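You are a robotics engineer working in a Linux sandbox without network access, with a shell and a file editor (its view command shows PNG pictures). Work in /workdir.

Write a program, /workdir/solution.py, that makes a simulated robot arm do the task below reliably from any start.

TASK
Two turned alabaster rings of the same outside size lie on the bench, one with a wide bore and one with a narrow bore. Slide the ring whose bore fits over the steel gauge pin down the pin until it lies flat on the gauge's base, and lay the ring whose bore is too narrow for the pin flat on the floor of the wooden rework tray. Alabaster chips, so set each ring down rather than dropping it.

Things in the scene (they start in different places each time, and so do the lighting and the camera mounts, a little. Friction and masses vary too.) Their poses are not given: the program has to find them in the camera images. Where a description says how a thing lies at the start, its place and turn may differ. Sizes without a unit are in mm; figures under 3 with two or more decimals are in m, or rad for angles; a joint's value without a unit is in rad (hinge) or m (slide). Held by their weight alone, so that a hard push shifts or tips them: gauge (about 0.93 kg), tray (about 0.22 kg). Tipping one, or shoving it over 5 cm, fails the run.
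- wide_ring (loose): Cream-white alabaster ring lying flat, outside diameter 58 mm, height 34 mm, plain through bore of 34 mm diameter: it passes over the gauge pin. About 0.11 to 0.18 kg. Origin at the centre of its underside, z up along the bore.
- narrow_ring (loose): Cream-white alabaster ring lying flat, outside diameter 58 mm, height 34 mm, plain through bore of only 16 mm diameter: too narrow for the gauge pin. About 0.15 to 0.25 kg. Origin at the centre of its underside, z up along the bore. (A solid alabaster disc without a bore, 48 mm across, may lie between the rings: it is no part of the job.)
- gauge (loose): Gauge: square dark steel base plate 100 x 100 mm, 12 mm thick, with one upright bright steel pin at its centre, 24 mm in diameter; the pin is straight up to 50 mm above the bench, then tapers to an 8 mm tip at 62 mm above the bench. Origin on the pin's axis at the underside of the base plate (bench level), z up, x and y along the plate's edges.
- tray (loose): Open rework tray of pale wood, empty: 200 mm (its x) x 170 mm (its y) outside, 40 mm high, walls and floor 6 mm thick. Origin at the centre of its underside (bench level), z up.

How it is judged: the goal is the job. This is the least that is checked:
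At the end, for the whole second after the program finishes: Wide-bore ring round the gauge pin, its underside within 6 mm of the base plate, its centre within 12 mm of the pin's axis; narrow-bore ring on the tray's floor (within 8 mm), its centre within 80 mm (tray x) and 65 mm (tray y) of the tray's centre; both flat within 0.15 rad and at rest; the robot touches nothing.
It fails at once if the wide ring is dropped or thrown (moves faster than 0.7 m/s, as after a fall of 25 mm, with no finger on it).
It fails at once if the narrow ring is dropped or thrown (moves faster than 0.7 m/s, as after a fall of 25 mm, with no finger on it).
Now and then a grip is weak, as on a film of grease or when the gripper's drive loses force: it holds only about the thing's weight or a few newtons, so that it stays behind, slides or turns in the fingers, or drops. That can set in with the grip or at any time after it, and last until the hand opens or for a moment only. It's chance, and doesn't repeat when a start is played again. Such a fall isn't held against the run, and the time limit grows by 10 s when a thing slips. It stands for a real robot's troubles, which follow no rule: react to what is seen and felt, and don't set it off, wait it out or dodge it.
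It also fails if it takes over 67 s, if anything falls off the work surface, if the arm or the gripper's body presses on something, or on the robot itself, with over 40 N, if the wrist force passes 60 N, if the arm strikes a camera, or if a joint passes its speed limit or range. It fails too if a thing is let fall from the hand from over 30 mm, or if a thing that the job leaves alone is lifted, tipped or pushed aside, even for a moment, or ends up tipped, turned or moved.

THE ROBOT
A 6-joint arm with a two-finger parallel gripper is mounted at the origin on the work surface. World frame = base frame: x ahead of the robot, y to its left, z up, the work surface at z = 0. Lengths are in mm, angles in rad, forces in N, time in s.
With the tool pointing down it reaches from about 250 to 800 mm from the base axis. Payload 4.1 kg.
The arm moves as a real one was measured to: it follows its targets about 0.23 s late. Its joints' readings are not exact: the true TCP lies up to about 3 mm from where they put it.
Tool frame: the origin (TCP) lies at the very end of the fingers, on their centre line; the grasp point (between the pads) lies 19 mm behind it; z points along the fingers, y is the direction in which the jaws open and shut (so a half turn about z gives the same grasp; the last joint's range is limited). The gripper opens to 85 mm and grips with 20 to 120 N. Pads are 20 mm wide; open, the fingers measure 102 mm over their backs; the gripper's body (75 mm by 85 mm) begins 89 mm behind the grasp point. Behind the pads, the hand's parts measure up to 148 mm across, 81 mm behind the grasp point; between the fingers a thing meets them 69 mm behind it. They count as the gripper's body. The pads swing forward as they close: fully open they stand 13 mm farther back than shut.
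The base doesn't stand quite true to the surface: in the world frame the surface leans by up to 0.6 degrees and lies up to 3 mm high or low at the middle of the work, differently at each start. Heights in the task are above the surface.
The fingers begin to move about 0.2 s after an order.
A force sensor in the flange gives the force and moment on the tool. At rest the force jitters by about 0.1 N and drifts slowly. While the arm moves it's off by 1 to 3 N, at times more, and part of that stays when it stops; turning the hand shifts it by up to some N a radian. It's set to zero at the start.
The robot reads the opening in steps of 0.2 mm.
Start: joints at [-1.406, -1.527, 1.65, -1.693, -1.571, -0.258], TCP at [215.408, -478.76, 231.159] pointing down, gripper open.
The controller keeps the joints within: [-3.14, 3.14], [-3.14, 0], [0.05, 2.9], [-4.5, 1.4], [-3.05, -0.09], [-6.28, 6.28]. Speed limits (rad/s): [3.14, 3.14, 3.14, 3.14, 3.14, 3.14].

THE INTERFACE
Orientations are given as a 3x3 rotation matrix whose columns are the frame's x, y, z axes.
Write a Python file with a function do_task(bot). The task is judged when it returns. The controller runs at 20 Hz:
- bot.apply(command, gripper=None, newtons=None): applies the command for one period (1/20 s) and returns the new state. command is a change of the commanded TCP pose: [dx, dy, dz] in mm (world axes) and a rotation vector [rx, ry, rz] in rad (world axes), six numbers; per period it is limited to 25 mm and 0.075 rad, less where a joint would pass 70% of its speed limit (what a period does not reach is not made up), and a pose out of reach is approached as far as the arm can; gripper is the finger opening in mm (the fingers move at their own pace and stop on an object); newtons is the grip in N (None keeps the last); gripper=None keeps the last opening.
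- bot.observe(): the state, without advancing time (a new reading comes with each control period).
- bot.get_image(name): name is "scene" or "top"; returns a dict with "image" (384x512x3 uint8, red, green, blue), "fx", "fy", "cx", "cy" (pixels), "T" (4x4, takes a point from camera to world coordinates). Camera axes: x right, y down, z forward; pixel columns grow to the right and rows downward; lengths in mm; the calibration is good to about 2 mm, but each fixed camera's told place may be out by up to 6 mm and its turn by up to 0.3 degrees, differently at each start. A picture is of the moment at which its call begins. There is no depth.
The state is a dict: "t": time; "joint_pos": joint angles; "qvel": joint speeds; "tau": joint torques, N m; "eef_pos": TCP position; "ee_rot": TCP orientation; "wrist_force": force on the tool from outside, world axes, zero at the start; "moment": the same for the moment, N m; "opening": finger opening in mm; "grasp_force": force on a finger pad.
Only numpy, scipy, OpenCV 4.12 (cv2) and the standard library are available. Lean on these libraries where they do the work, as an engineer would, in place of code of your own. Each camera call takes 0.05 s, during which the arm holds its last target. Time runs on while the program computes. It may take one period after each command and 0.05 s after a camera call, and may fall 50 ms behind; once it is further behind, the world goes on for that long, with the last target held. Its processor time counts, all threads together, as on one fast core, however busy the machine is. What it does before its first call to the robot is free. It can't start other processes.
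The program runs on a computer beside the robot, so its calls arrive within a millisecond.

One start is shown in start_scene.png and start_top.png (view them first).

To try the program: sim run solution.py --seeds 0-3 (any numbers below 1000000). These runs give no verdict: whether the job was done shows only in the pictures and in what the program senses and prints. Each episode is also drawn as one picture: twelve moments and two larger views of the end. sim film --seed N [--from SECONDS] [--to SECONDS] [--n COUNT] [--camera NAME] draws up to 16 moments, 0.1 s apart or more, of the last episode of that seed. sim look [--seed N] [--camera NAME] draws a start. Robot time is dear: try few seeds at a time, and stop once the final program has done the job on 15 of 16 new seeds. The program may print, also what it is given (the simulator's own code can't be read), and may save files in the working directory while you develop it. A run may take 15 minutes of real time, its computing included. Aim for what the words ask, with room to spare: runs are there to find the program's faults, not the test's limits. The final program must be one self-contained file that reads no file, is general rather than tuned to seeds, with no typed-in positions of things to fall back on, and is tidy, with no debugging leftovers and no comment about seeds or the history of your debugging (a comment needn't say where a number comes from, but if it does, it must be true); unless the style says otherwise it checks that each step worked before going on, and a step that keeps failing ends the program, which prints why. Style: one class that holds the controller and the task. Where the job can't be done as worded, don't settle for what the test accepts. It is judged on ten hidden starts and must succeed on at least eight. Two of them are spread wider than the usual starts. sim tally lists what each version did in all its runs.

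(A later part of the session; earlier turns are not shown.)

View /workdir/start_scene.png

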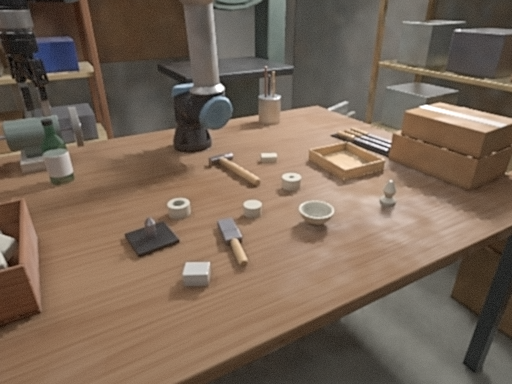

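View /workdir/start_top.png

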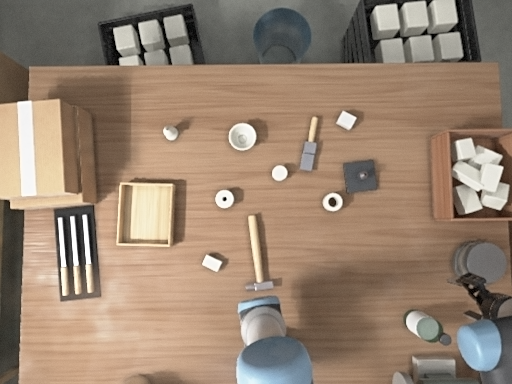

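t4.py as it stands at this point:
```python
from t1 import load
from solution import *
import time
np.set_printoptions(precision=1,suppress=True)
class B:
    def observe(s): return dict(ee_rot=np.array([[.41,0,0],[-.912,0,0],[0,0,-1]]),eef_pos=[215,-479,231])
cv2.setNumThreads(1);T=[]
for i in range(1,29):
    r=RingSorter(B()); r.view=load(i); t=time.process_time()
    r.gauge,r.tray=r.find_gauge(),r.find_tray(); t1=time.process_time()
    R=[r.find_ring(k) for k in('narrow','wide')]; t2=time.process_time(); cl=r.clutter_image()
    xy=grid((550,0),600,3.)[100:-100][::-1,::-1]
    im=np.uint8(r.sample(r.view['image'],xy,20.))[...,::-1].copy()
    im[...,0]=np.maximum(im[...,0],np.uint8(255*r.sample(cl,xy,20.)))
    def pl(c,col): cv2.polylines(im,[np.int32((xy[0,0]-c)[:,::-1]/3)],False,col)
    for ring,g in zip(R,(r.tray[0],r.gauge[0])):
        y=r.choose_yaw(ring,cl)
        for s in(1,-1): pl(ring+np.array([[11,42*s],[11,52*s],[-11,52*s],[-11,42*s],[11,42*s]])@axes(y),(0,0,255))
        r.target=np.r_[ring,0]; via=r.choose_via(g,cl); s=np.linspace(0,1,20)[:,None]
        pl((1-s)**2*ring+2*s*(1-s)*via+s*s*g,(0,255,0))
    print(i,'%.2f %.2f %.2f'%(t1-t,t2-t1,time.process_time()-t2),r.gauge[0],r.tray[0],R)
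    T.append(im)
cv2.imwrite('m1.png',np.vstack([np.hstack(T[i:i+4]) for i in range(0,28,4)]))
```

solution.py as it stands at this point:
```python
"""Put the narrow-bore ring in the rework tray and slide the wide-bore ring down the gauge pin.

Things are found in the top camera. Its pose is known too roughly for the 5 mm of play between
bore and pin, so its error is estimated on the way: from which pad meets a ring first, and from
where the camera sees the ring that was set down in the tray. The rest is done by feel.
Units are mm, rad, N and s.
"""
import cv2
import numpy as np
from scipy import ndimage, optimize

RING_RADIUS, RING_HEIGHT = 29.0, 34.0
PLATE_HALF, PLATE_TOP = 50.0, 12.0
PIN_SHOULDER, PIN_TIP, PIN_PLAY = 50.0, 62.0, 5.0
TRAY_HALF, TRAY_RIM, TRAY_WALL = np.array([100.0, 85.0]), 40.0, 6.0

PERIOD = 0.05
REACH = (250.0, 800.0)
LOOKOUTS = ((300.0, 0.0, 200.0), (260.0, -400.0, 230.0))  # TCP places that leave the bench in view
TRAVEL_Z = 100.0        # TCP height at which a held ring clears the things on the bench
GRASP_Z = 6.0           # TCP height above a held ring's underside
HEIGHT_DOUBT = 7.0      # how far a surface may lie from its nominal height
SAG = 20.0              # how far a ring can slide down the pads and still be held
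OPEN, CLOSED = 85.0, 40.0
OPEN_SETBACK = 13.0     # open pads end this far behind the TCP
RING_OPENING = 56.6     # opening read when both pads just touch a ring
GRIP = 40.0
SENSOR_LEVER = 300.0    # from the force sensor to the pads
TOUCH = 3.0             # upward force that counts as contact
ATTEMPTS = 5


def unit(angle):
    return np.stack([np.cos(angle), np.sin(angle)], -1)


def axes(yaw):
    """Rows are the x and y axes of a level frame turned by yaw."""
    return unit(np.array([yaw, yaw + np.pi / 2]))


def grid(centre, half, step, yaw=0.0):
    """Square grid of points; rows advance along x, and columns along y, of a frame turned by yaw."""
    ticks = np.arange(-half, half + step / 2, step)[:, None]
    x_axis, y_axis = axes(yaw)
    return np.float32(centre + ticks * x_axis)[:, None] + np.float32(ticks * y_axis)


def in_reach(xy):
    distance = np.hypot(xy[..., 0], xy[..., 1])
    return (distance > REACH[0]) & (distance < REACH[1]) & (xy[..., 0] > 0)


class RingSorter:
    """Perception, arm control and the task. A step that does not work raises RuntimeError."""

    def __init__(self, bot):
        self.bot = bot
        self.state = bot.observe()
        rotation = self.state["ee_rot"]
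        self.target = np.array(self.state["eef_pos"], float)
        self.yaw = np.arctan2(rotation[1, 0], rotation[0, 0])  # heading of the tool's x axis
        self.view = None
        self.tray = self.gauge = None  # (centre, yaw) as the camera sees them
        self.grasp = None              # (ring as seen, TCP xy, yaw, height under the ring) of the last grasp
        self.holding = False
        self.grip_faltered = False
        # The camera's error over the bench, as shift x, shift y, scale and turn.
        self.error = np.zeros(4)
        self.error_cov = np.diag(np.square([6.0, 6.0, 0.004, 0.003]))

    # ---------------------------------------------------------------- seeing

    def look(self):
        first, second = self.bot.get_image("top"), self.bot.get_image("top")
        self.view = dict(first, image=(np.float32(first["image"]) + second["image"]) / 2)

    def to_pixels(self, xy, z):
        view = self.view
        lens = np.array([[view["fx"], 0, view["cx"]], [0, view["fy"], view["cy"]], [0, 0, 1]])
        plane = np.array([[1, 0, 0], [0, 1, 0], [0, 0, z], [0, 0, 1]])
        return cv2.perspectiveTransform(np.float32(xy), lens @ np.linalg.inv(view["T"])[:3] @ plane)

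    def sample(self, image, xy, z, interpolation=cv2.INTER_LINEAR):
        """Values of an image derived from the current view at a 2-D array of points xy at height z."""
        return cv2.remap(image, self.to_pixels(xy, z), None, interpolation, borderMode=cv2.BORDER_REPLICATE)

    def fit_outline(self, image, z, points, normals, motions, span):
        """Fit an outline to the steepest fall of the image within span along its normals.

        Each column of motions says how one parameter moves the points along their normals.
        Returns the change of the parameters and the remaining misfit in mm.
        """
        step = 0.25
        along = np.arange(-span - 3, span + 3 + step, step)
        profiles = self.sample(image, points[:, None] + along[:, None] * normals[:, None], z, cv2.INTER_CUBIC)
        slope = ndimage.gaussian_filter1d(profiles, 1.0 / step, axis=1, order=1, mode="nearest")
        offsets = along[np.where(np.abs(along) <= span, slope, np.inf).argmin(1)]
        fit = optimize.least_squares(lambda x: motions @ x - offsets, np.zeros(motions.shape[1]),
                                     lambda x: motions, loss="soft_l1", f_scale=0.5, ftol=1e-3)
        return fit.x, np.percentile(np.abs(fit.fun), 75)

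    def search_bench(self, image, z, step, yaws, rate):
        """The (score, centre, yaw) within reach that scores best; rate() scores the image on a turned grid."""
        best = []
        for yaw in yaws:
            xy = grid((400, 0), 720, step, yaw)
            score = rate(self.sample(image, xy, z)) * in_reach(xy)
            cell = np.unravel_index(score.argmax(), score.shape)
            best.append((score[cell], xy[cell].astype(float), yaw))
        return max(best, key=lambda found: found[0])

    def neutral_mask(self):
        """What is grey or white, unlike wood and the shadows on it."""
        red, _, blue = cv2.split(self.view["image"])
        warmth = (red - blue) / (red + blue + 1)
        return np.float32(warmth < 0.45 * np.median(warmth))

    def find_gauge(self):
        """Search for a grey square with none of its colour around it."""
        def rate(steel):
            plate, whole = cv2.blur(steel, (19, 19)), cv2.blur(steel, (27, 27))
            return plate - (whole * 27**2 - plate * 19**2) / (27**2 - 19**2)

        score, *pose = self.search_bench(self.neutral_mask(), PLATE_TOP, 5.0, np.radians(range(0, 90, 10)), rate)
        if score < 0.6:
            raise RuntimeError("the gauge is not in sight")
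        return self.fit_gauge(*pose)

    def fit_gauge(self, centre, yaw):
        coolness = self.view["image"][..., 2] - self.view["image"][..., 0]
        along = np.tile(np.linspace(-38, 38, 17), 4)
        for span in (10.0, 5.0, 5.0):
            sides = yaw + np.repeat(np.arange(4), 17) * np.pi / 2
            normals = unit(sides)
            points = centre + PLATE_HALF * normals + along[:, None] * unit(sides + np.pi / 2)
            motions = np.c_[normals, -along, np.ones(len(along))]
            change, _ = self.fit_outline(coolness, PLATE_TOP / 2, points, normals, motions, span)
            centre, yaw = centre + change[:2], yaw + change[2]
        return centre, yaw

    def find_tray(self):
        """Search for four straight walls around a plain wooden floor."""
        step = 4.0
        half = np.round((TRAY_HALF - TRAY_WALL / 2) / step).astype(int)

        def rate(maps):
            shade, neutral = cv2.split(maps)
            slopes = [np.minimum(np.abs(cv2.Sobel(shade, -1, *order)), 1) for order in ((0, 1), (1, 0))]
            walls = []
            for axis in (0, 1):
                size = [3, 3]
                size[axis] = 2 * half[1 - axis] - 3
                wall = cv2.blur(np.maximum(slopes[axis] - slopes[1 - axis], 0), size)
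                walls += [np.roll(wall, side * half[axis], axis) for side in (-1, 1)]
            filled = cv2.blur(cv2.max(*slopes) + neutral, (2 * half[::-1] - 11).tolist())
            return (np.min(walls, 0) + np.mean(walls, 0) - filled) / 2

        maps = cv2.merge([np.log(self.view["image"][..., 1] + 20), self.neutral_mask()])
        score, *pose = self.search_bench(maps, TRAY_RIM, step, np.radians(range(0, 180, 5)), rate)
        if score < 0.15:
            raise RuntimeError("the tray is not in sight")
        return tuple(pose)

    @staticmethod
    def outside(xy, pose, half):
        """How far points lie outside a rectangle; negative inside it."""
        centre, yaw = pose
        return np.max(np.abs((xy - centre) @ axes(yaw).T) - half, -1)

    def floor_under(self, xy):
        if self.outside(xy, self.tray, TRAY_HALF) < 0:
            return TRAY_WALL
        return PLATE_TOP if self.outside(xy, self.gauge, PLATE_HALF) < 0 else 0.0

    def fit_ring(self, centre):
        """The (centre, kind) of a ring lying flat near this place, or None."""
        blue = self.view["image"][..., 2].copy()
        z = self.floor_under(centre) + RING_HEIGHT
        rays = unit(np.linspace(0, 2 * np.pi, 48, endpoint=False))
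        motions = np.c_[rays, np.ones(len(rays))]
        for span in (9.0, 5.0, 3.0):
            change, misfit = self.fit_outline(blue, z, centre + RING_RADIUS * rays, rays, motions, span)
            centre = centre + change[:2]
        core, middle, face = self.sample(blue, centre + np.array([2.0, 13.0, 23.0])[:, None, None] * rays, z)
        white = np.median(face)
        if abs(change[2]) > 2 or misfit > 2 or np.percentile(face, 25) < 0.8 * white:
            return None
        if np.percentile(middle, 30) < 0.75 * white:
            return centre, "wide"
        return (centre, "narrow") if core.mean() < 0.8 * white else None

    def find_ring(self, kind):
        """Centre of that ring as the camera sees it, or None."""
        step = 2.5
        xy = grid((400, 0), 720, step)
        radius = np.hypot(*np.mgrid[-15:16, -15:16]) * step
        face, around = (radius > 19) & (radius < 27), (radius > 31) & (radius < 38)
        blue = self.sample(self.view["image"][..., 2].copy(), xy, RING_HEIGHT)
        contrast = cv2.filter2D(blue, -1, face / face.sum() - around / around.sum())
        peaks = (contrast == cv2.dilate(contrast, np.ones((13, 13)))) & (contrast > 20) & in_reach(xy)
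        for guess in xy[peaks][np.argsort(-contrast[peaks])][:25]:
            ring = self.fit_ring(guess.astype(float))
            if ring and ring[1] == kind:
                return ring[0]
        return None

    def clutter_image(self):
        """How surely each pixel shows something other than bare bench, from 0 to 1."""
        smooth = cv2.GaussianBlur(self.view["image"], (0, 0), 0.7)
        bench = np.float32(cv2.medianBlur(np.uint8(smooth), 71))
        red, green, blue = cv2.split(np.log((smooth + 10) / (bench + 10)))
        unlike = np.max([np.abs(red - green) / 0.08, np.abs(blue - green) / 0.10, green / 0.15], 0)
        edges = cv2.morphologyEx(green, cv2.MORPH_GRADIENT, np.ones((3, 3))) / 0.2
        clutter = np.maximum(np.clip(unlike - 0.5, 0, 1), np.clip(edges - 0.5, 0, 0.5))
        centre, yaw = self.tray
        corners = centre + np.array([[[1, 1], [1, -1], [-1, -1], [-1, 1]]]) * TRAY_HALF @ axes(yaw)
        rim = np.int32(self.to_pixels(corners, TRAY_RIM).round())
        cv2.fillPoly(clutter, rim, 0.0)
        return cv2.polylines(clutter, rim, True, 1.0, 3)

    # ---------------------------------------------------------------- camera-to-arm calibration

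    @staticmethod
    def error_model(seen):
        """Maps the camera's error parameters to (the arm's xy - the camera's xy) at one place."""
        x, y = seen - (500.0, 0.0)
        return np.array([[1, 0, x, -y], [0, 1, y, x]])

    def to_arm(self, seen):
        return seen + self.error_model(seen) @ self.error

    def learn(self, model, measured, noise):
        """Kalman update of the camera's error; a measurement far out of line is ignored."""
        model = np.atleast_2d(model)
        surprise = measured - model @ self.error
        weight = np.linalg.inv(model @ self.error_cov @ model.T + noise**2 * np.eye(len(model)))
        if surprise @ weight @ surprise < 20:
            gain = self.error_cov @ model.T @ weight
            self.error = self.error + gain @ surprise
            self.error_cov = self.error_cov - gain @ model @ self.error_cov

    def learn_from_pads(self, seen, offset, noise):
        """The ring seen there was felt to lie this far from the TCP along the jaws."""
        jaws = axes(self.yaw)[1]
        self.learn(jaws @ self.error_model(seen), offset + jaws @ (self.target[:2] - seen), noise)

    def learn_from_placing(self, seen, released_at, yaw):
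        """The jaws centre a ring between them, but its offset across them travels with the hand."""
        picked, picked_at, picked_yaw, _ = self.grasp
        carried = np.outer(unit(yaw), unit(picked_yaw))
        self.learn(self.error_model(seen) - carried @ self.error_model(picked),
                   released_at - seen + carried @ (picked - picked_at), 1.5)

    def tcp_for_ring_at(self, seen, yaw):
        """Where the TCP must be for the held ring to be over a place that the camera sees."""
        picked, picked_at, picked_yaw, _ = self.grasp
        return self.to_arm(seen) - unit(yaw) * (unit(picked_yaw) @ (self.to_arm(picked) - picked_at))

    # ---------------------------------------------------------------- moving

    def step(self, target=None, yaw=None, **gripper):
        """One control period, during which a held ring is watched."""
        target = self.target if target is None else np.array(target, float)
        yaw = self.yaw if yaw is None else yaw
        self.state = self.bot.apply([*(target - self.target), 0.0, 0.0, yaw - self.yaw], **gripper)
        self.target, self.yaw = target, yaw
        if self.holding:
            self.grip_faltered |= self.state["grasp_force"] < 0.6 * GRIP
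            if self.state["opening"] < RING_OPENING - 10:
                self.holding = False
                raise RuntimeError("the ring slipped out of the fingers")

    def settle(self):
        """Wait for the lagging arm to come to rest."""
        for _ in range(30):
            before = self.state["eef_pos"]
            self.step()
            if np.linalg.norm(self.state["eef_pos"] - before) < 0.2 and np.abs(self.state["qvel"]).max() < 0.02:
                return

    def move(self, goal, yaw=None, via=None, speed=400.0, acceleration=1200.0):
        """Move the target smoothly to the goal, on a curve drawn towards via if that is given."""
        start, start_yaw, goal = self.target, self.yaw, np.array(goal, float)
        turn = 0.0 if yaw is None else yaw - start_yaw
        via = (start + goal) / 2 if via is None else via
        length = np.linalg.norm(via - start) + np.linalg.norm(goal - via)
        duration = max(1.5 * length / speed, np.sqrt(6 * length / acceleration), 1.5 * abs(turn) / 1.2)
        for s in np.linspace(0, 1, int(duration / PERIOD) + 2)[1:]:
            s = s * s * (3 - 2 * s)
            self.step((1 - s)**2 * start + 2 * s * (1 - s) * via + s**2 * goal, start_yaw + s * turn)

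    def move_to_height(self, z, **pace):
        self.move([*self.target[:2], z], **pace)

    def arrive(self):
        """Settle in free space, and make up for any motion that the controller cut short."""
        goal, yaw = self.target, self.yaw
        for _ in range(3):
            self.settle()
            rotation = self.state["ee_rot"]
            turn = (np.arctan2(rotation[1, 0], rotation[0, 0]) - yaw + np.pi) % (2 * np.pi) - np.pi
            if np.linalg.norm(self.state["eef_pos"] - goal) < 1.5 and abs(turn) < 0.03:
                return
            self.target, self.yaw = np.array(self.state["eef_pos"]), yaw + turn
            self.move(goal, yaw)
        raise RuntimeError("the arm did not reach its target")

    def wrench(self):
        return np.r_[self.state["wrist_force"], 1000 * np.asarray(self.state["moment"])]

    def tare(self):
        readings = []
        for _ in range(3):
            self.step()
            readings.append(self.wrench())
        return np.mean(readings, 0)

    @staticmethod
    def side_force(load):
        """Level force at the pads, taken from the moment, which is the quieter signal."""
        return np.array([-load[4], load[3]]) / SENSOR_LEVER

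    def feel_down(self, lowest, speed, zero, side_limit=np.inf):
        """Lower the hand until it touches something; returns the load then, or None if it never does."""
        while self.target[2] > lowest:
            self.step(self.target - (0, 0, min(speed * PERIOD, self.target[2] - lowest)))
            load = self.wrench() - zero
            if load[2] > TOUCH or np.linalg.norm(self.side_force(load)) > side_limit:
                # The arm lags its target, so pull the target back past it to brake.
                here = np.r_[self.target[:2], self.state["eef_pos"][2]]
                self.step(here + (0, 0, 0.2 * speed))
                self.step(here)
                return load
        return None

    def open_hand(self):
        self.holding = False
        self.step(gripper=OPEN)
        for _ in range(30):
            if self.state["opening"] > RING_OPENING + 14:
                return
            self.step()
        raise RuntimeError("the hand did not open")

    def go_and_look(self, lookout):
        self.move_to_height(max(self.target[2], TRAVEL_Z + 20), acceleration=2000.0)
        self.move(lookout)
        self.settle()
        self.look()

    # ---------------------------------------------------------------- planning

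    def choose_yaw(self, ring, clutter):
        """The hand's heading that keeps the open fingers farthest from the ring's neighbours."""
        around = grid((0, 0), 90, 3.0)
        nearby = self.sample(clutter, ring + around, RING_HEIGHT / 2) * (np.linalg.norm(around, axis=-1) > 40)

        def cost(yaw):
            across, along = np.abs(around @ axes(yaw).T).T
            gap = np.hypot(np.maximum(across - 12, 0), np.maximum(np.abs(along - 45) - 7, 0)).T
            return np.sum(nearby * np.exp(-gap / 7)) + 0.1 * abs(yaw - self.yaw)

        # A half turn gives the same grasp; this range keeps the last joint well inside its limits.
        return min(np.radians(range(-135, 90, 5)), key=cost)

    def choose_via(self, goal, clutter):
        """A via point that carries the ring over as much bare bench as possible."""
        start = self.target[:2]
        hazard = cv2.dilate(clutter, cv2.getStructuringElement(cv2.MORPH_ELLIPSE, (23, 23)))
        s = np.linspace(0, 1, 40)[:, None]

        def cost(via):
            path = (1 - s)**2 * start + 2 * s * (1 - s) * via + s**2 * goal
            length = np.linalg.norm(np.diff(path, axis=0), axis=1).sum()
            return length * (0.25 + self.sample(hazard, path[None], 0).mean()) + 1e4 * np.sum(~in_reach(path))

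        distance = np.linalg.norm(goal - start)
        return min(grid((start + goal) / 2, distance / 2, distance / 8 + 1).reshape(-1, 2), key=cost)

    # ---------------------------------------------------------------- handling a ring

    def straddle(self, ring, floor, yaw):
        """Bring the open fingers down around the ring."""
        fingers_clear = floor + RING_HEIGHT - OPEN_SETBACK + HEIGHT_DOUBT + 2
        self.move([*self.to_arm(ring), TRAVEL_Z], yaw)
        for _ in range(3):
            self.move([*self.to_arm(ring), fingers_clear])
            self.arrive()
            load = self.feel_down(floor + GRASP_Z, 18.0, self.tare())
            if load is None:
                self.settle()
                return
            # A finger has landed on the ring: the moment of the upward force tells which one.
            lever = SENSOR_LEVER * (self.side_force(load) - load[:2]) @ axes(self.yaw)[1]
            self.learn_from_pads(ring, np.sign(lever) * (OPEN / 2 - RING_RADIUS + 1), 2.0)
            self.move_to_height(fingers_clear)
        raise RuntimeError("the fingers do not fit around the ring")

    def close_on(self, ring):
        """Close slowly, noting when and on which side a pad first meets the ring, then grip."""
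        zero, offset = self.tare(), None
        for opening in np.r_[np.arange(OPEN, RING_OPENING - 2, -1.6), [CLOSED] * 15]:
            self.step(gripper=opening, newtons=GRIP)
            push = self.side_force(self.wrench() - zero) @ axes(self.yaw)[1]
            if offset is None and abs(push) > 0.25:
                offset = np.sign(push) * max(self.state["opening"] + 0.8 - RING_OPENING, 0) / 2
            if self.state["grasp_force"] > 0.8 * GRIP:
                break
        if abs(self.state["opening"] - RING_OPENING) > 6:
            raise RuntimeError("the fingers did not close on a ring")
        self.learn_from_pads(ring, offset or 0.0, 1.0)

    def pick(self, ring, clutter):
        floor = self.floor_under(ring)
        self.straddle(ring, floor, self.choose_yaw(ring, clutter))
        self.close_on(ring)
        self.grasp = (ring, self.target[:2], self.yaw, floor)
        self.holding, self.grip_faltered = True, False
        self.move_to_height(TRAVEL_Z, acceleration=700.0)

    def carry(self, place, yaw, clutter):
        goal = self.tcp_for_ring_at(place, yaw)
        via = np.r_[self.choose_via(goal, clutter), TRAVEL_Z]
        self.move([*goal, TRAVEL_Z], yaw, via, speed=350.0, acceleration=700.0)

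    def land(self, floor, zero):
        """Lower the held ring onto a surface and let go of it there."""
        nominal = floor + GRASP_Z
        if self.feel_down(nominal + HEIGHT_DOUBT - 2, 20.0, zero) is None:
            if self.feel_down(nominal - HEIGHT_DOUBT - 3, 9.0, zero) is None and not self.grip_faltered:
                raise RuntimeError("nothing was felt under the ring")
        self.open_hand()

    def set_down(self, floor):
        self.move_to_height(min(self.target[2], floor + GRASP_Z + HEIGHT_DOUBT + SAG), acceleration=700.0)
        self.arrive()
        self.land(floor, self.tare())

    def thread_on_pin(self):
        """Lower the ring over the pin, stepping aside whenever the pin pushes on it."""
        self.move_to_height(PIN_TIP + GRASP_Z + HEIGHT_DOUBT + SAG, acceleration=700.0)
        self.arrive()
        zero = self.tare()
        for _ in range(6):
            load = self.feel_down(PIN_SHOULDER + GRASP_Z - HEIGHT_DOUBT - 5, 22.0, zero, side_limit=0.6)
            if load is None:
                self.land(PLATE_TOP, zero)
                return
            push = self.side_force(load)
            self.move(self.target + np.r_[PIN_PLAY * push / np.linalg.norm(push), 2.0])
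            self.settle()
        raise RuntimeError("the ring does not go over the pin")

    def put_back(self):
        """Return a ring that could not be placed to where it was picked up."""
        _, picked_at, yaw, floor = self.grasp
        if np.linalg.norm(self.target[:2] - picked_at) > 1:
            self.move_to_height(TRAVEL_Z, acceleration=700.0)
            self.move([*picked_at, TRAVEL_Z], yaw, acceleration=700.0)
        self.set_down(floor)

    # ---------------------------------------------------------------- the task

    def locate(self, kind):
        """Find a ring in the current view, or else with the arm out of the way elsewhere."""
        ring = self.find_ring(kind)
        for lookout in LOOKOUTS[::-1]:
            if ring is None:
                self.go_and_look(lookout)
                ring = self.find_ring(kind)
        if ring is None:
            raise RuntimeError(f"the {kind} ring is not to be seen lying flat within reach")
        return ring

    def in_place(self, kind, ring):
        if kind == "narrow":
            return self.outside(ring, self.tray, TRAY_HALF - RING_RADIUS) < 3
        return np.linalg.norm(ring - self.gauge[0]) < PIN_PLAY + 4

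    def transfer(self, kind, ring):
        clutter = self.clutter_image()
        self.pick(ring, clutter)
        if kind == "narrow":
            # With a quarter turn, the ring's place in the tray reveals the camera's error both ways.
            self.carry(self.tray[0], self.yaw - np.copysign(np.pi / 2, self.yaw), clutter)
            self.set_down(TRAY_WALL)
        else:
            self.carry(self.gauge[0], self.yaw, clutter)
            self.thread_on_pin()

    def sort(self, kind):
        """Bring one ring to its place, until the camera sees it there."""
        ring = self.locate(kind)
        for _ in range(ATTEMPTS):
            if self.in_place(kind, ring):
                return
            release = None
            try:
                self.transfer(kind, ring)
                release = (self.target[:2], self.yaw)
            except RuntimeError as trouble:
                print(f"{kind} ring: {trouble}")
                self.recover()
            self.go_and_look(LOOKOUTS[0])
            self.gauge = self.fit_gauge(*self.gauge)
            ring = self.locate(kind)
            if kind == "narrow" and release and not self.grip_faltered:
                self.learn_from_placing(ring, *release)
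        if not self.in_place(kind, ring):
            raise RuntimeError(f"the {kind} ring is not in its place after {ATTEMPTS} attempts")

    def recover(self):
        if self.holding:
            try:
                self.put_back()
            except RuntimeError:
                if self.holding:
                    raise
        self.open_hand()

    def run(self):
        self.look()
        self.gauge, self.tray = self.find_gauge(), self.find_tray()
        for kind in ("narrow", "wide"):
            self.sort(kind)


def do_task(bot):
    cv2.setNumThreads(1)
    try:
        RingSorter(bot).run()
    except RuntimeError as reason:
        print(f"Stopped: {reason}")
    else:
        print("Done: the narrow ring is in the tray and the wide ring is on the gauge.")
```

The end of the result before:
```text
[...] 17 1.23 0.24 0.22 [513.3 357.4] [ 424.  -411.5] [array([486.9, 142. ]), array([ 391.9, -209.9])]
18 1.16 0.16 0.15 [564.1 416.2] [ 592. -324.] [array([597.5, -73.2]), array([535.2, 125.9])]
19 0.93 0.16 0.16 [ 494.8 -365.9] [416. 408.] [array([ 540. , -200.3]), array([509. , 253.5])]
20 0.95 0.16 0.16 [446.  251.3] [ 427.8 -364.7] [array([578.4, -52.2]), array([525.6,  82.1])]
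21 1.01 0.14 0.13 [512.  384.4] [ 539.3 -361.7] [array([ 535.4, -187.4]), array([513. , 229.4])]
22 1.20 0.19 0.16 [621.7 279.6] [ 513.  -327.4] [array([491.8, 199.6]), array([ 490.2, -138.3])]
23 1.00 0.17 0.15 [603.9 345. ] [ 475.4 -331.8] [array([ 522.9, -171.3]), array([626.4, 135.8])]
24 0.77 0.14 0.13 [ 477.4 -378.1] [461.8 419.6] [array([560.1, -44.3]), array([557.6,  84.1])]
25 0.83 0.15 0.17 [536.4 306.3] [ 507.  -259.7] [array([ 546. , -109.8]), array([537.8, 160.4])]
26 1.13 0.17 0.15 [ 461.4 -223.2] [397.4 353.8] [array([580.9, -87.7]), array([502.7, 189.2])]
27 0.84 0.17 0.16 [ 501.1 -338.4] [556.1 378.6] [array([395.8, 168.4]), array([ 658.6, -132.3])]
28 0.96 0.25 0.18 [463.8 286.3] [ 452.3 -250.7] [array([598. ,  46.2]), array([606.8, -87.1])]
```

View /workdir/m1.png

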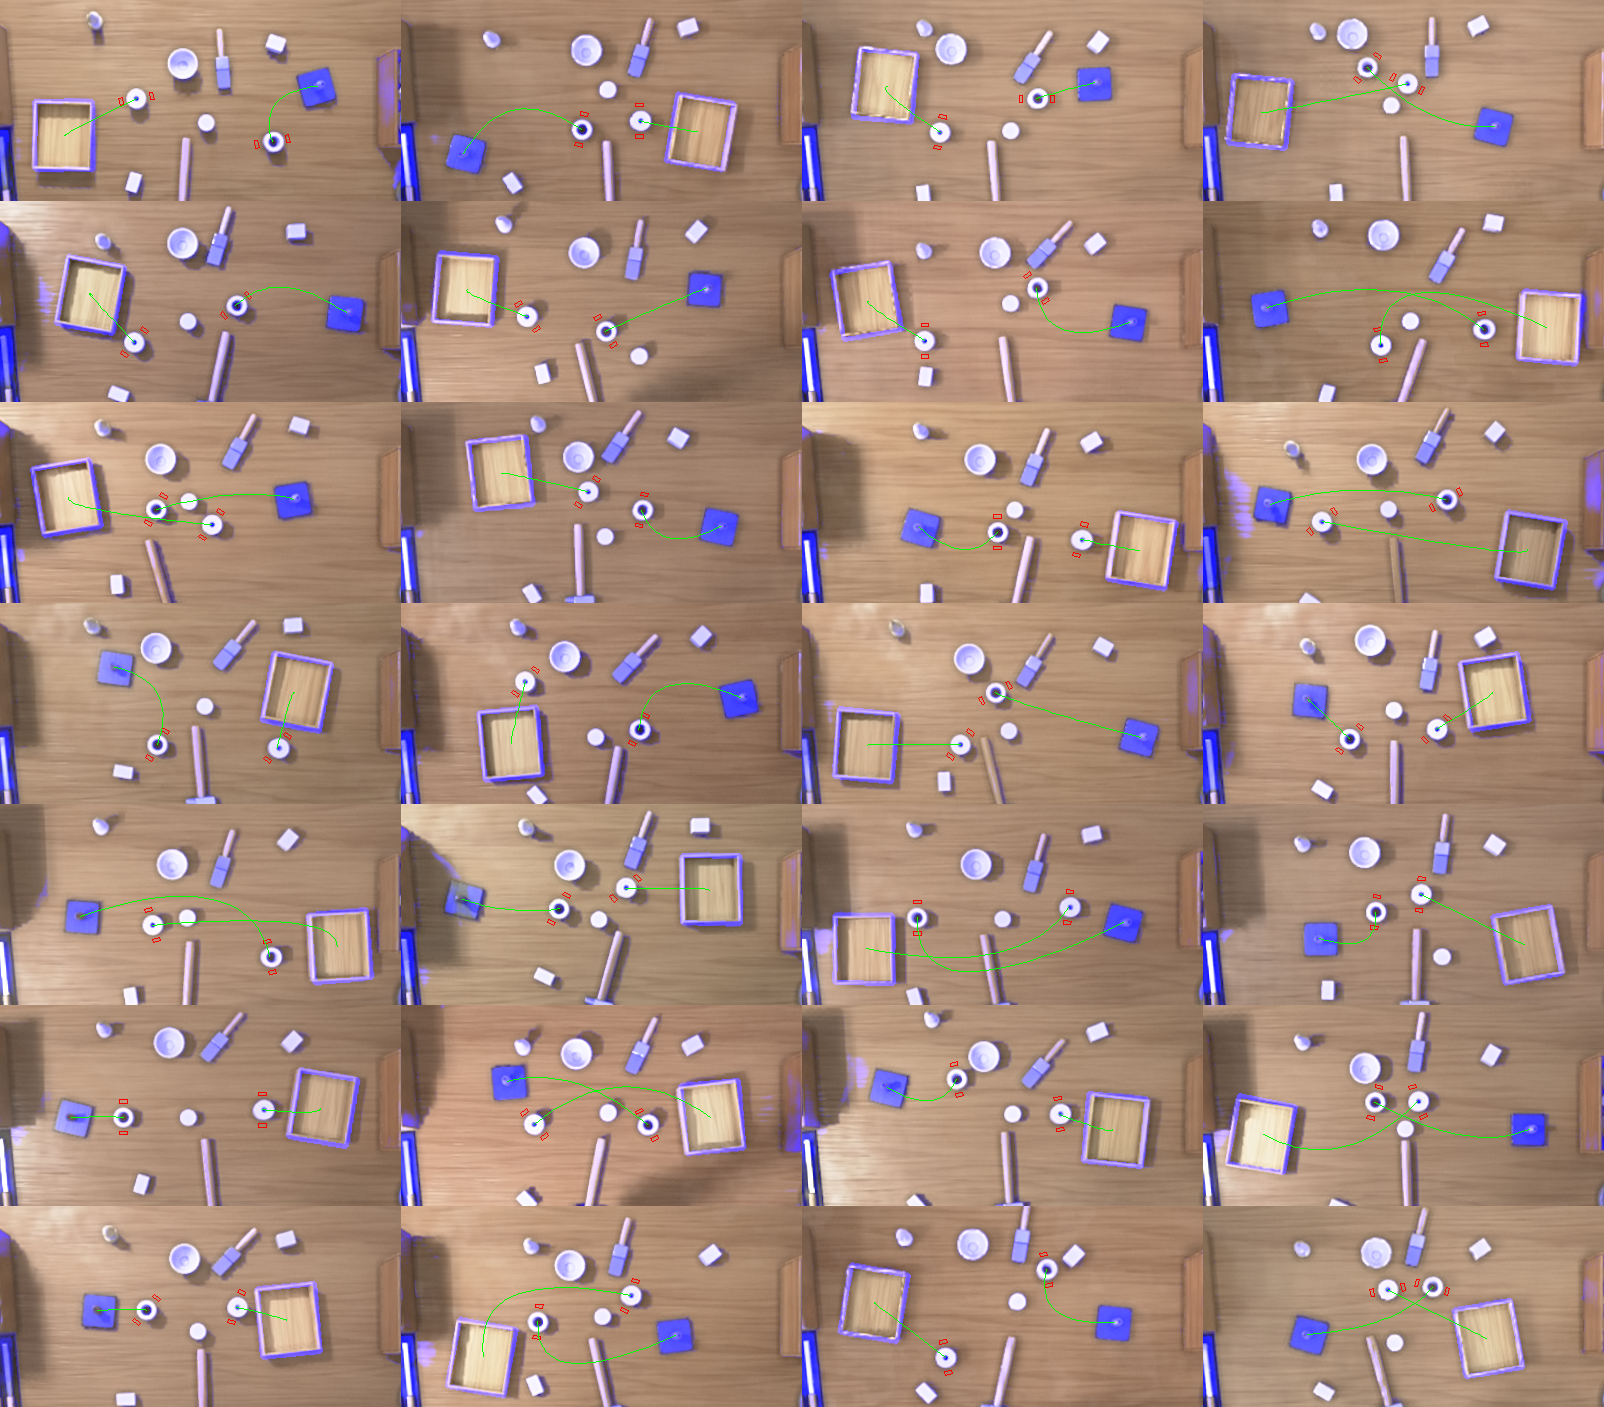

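```bash
cd /workdir; python3 - <<'E'
s=open('solution.py').read()
s=s.replace("np.clip(edges - 0.5, 0, 0.5))","np.clip(edges - 0.6, 0, 0.3))")
s=s.replace("axis=-1) > 40)","axis=-1) > 45)")
s=s.replace("""            across, along = np.abs(around @ axes(yaw).T).T
            gap = np.hypot(np.maximum(across - 12, 0), np.maximum(np.abs(along - 45) - 7, 0)).T
            return np.sum(nearby * np.exp(-gap / 7)) + 0.1 * abs(yaw - self.yaw)""","""            across, along = np.moveaxis(np.abs(around @ axes(yaw).T), -1, 0)
            gap = np.hypot(np.maximum(across - 12, 0), np.maximum(np.abs(along - 45) - 7, 0))
            return np.sum(nearby * np.exp(-gap / 9)) + 0.1 * abs(yaw - self.yaw)""")
s=s.replace("(0.25 + self.sample","(0.1 + self.sample").replace("distance / 2, distance / 8 + 1)","0.75 * distance, distance / 8 + 1)")
open('solution.py','w').write(s)
E
python3 t4.py >/dev/null
cat > dbg.py <<'E'

import pickle as _pk, time as _tm
np.set_printoptions(precision=1,suppress=True,linewidth=200)
_L=[];_P=[];_tag=['']
def _wrap(name,show=None):
    f=getattr(RingSorter,name)
    def g(self,*a,**k):
        _tag.append(name)
        try: r=f(self,*a,**k)
        finally: _tag.pop()
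        if show: 
            m=show(self,r,*a)
            if m: print('%.1f'%self.state['t'],name,m)
        return r
    setattr(RingSorter,name,g)
_st=RingSorter.step
def _step(self,*a,**k):
    try: _st(self,*a,**k)
    finally:
        _L.append(dict(self.state,cmd=self.target,yaw=self.yaw,tag=_tag[-1],hold=self.holding))
        if self.grip_faltered and not getattr(self,'_w',False): print('%.1f WEAK'%self.state['t'],_tag[-1],self.state['eef_pos'],self.state['grasp_force'])
        self._w=self.grip_faltered
RingSorter.step=_step
for n in 'straddle close_on pick carry set_down put_back go_and_look thread_on_pin land'.split(): _wrap(n)
_wrap('look',lambda s,r:_P.append(dict(s.view,image=np.uint8(s.view['image']))))
_le=RingSorter.learn
def _learn(self,m,v,n):
    print('%.1f learn surprise'%self.state['t'],v-np.atleast_2d(m)@self.error,end=' '); _le(self,m,v,n); print('->',self.error*[1,1,1e3,1e3])
RingSorter.learn=_learn
_wrap('feel_down',lambda s,r,*a: None if r is None else f"{_tag[-1]} z={s.state['eef_pos'][2]:.1f} F={r[:3]} side={s.side_force(r)}")
_wrap('find_ring',lambda s,r,k:f'{k} {r} rel {None if r is None else r-(s.gauge if k=="wide" else s.tray)[0]} gauge {s.gauge[0]}')
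_do=do_task
def do_task(bot):
    try: _do(bot)
    finally:
        n='data/r_%d.pkl'%_tm.time_ns(); _pk.dump((_L,_P),open(n,'wb')); print(n)
E
cat > r.sh <<'E'
cat solution.py dbg.py $2 > dev.py
sim run dev.py --seeds $1 > last.txt; grep -v "data/r_\|printed:" last.txt
python3 - <<'P'
import re,os
for l in open('last.txt'):
    m=re.match(r'seed (\d+):',l)
    if m: s=m[1]
    m=re.search(r'data/r_\d+.pkl',l)
    if m: os.rename(m[0],f'data/run{s}.pkl')
P
E
bash r.sh 1-4
```

View /workdir/m1.png

```text
seed 1: ran (45.27 s, 0.37 s of it while the program computed)
  peaks (forces smoothed over 0.04 s; joint_speed as a share of its limit): {'wrist_N': 14.69, 'joint_speed': 0.48}
    0.0 find_ring narrow [554.  190.4] rel [ 110.  -213.6] gauge [ 592.  -352.5]
    7.7 learn surprise [-12.2] -> [  3.  -11.3  -0.9  -0.3]
    8.1 WEAK pick [553.8 190.4  18.6] 21.767526270705275
    narrow ring: the ring slipped out of the fingers
    11.0 find_ring narrow [549.  207.1] rel [ 105.  -196.9] gauge [ 591.9 -352.7]
    16.7 learn surprise [1.1] -> [  2.9 -10.8  -0.7  -0.3]
    22.8 feel_down land z=13.6 F=[-2.2 -0.1  9.3] side=[-2.7 -1.4]
    26.0 find_ring narrow [444.2 404.6] rel [0.2 0.6] gauge [ 592.  -352.7]
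    26.0 learn surprise [-0.2 -0.6] -> [  2.5 -10.9  -0.8  -0.3]
    26.0 find_ring wide [ 425.5 -217.2] rel [-166.6  135.5] gauge [ 592.  -352.7]
    32.5 learn surprise [1.2] -> [  2.3 -10.4  -2.3  -1. ]
    40.6 feel_down land z=18.1 F=[-0.2  0.8  4.4] side=[-0.5  0.4]
    43.9 find_ring wide [ 590.8 -351.3] rel [-1.5  1.8] gauge [ 592.3 -353. ]
    Done: the narrow ring is in the tray and the wide ring is on the gauge.
seed 2: ran (34.37 s, 0.17 s of it while the program computed)
  peaks (forces smoothed over 0.04 s; joint_speed as a share of its limit): {'wrist_N': 16.38, 'joint_speed': 0.45}
    0.0 find_ring narrow [ 487.6 -115.9] rel [ 33.1 174. ] gauge [389.6 411.3]
    6.4 learn surprise [-10.6] -> [-10.3   0.    0.1  -0.3]
    12.7 feel_down land z=11.8 F=[-1.8  1.2 10.5] side=[-1.5  2.4]
    15.5 find_ring narrow [ 455.4 -286.2] rel [0.9 3.7] gauge [389.6 411.2]
    15.5 learn surprise [-0.9 -3.7] -> [-10.   -2.2   1.3   0.5]
    15.5 find_ring wide [461.4  58.3] rel [  71.7 -352.9] gauge [389.6 411.2]
    21.6 learn surprise [1.2] -> [-10.5  -1.7   2.1   1.2]
    27.0 feel_down thread_on_pin z=58.8 F=[ 0.2 -0.4  0.8] side=[ 0.6 -0.7]
    29.9 feel_down land z=21.5 F=[-1.6 -0.3  6.8] side=[-0.7 -0.8]
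    33.0 find_ring wide [388.8 411.4] rel [-0. -0.] gauge [388.8 411.4]
    Done: the narrow ring is in the tray and the wide ring is on the gauge.
seed 3: ran (33.88 s, 0.38 s of it while the program computed)
  peaks (forces smoothed over 0.04 s; joint_speed as a share of its limit): {'wrist_N': 14.04, 'joint_speed': 0.45}
    0.0 find_ring narrow [453.5 185.6] rel [-137.3 -159.1] gauge [ 601.1 -278.9]
    7.5 learn surprise [-1.1] -> [-1.   0.3  0.   0. ]
    13.4 feel_down land z=15.3 F=[-1.1 -0.6  5.7] side=[-1.2 -0.6]
    16.6 find_ring narrow [589.7 344.6] rel [-1.  -0.1] gauge [ 601.3 -278.9]
    16.6 learn surprise [1.  0.1] -> [-0.8  0.8 -0.  -0.2]
    16.6 find_ring wide [ 553.7 -104.4] rel [-47.7 174.4] gauge [ 601.3 -278.9]
    22.3 learn surprise [1.1] -> [-0.8  1.5 -1.4 -0.1]
    29.4 feel_down land z=19.1 F=[-0.9 -0.4  4.6] side=[-0.5  0.5]
    32.5 find_ring wide [ 601.5 -278.5] rel [0.3 1. ] gauge [ 601.3 -279.5]
    Done: the narrow ring is in the tray and the wide ring is on the gauge.
seed 4: ran (35.25 s, 0.25 s of it while the program computed)
  peaks (forces smoothed over 0.04 s; joint_speed as a share of its limit): {'wrist_N': 12.89, 'joint_speed': 0.31}
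    0.0 find_ring narrow [598.2 -12.7] rel [  84.9 -436.4] gauge [ 471.6 -273.8]
    7.0 learn surprise [-1.1] -> [-0.7 -0.7 -0.  -0. ]
    14.2 feel_down land z=14.1 F=[-1.2 -1.   7. ] side=[-1.2 -0.8]
    17.6 find_ring narrow [512.9 426.7] rel [-0.5  2.9] gauge [ 471.3 -274. ]
    17.6 learn surprise [ 0.5 -2.9] -> [ 0.7 -2.  -0.4 -0.4]
    17.6 find_ring wide [646.4 107.2] rel [175.1 381.1] gauge [ 471.3 -274. ]
    23.5 learn surprise [1.1] -> [ 0.2 -1.6 -1.6 -0.1]
    31.1 feel_down land z=20.2 F=[-1.6  0.3  9.4] side=[-1.4  1.8]
    33.9 find_ring wide [ 471.  -270.8] rel [-0.1  3. ] gauge [ 471.2 -273.7]
    Done: the narrow ring is in the tray and the wide ring is on the gauge.
seed 1 drawn, picture: /workdir/pics/film_33_1.png
seed 2 drawn, picture: /workdir/pics/film_33_2.png
seed 3 drawn, picture: /workdir/pics/film_33_3.png
seed 4 drawn, picture: /workdir/pics/film_33_4.png
4 run
```

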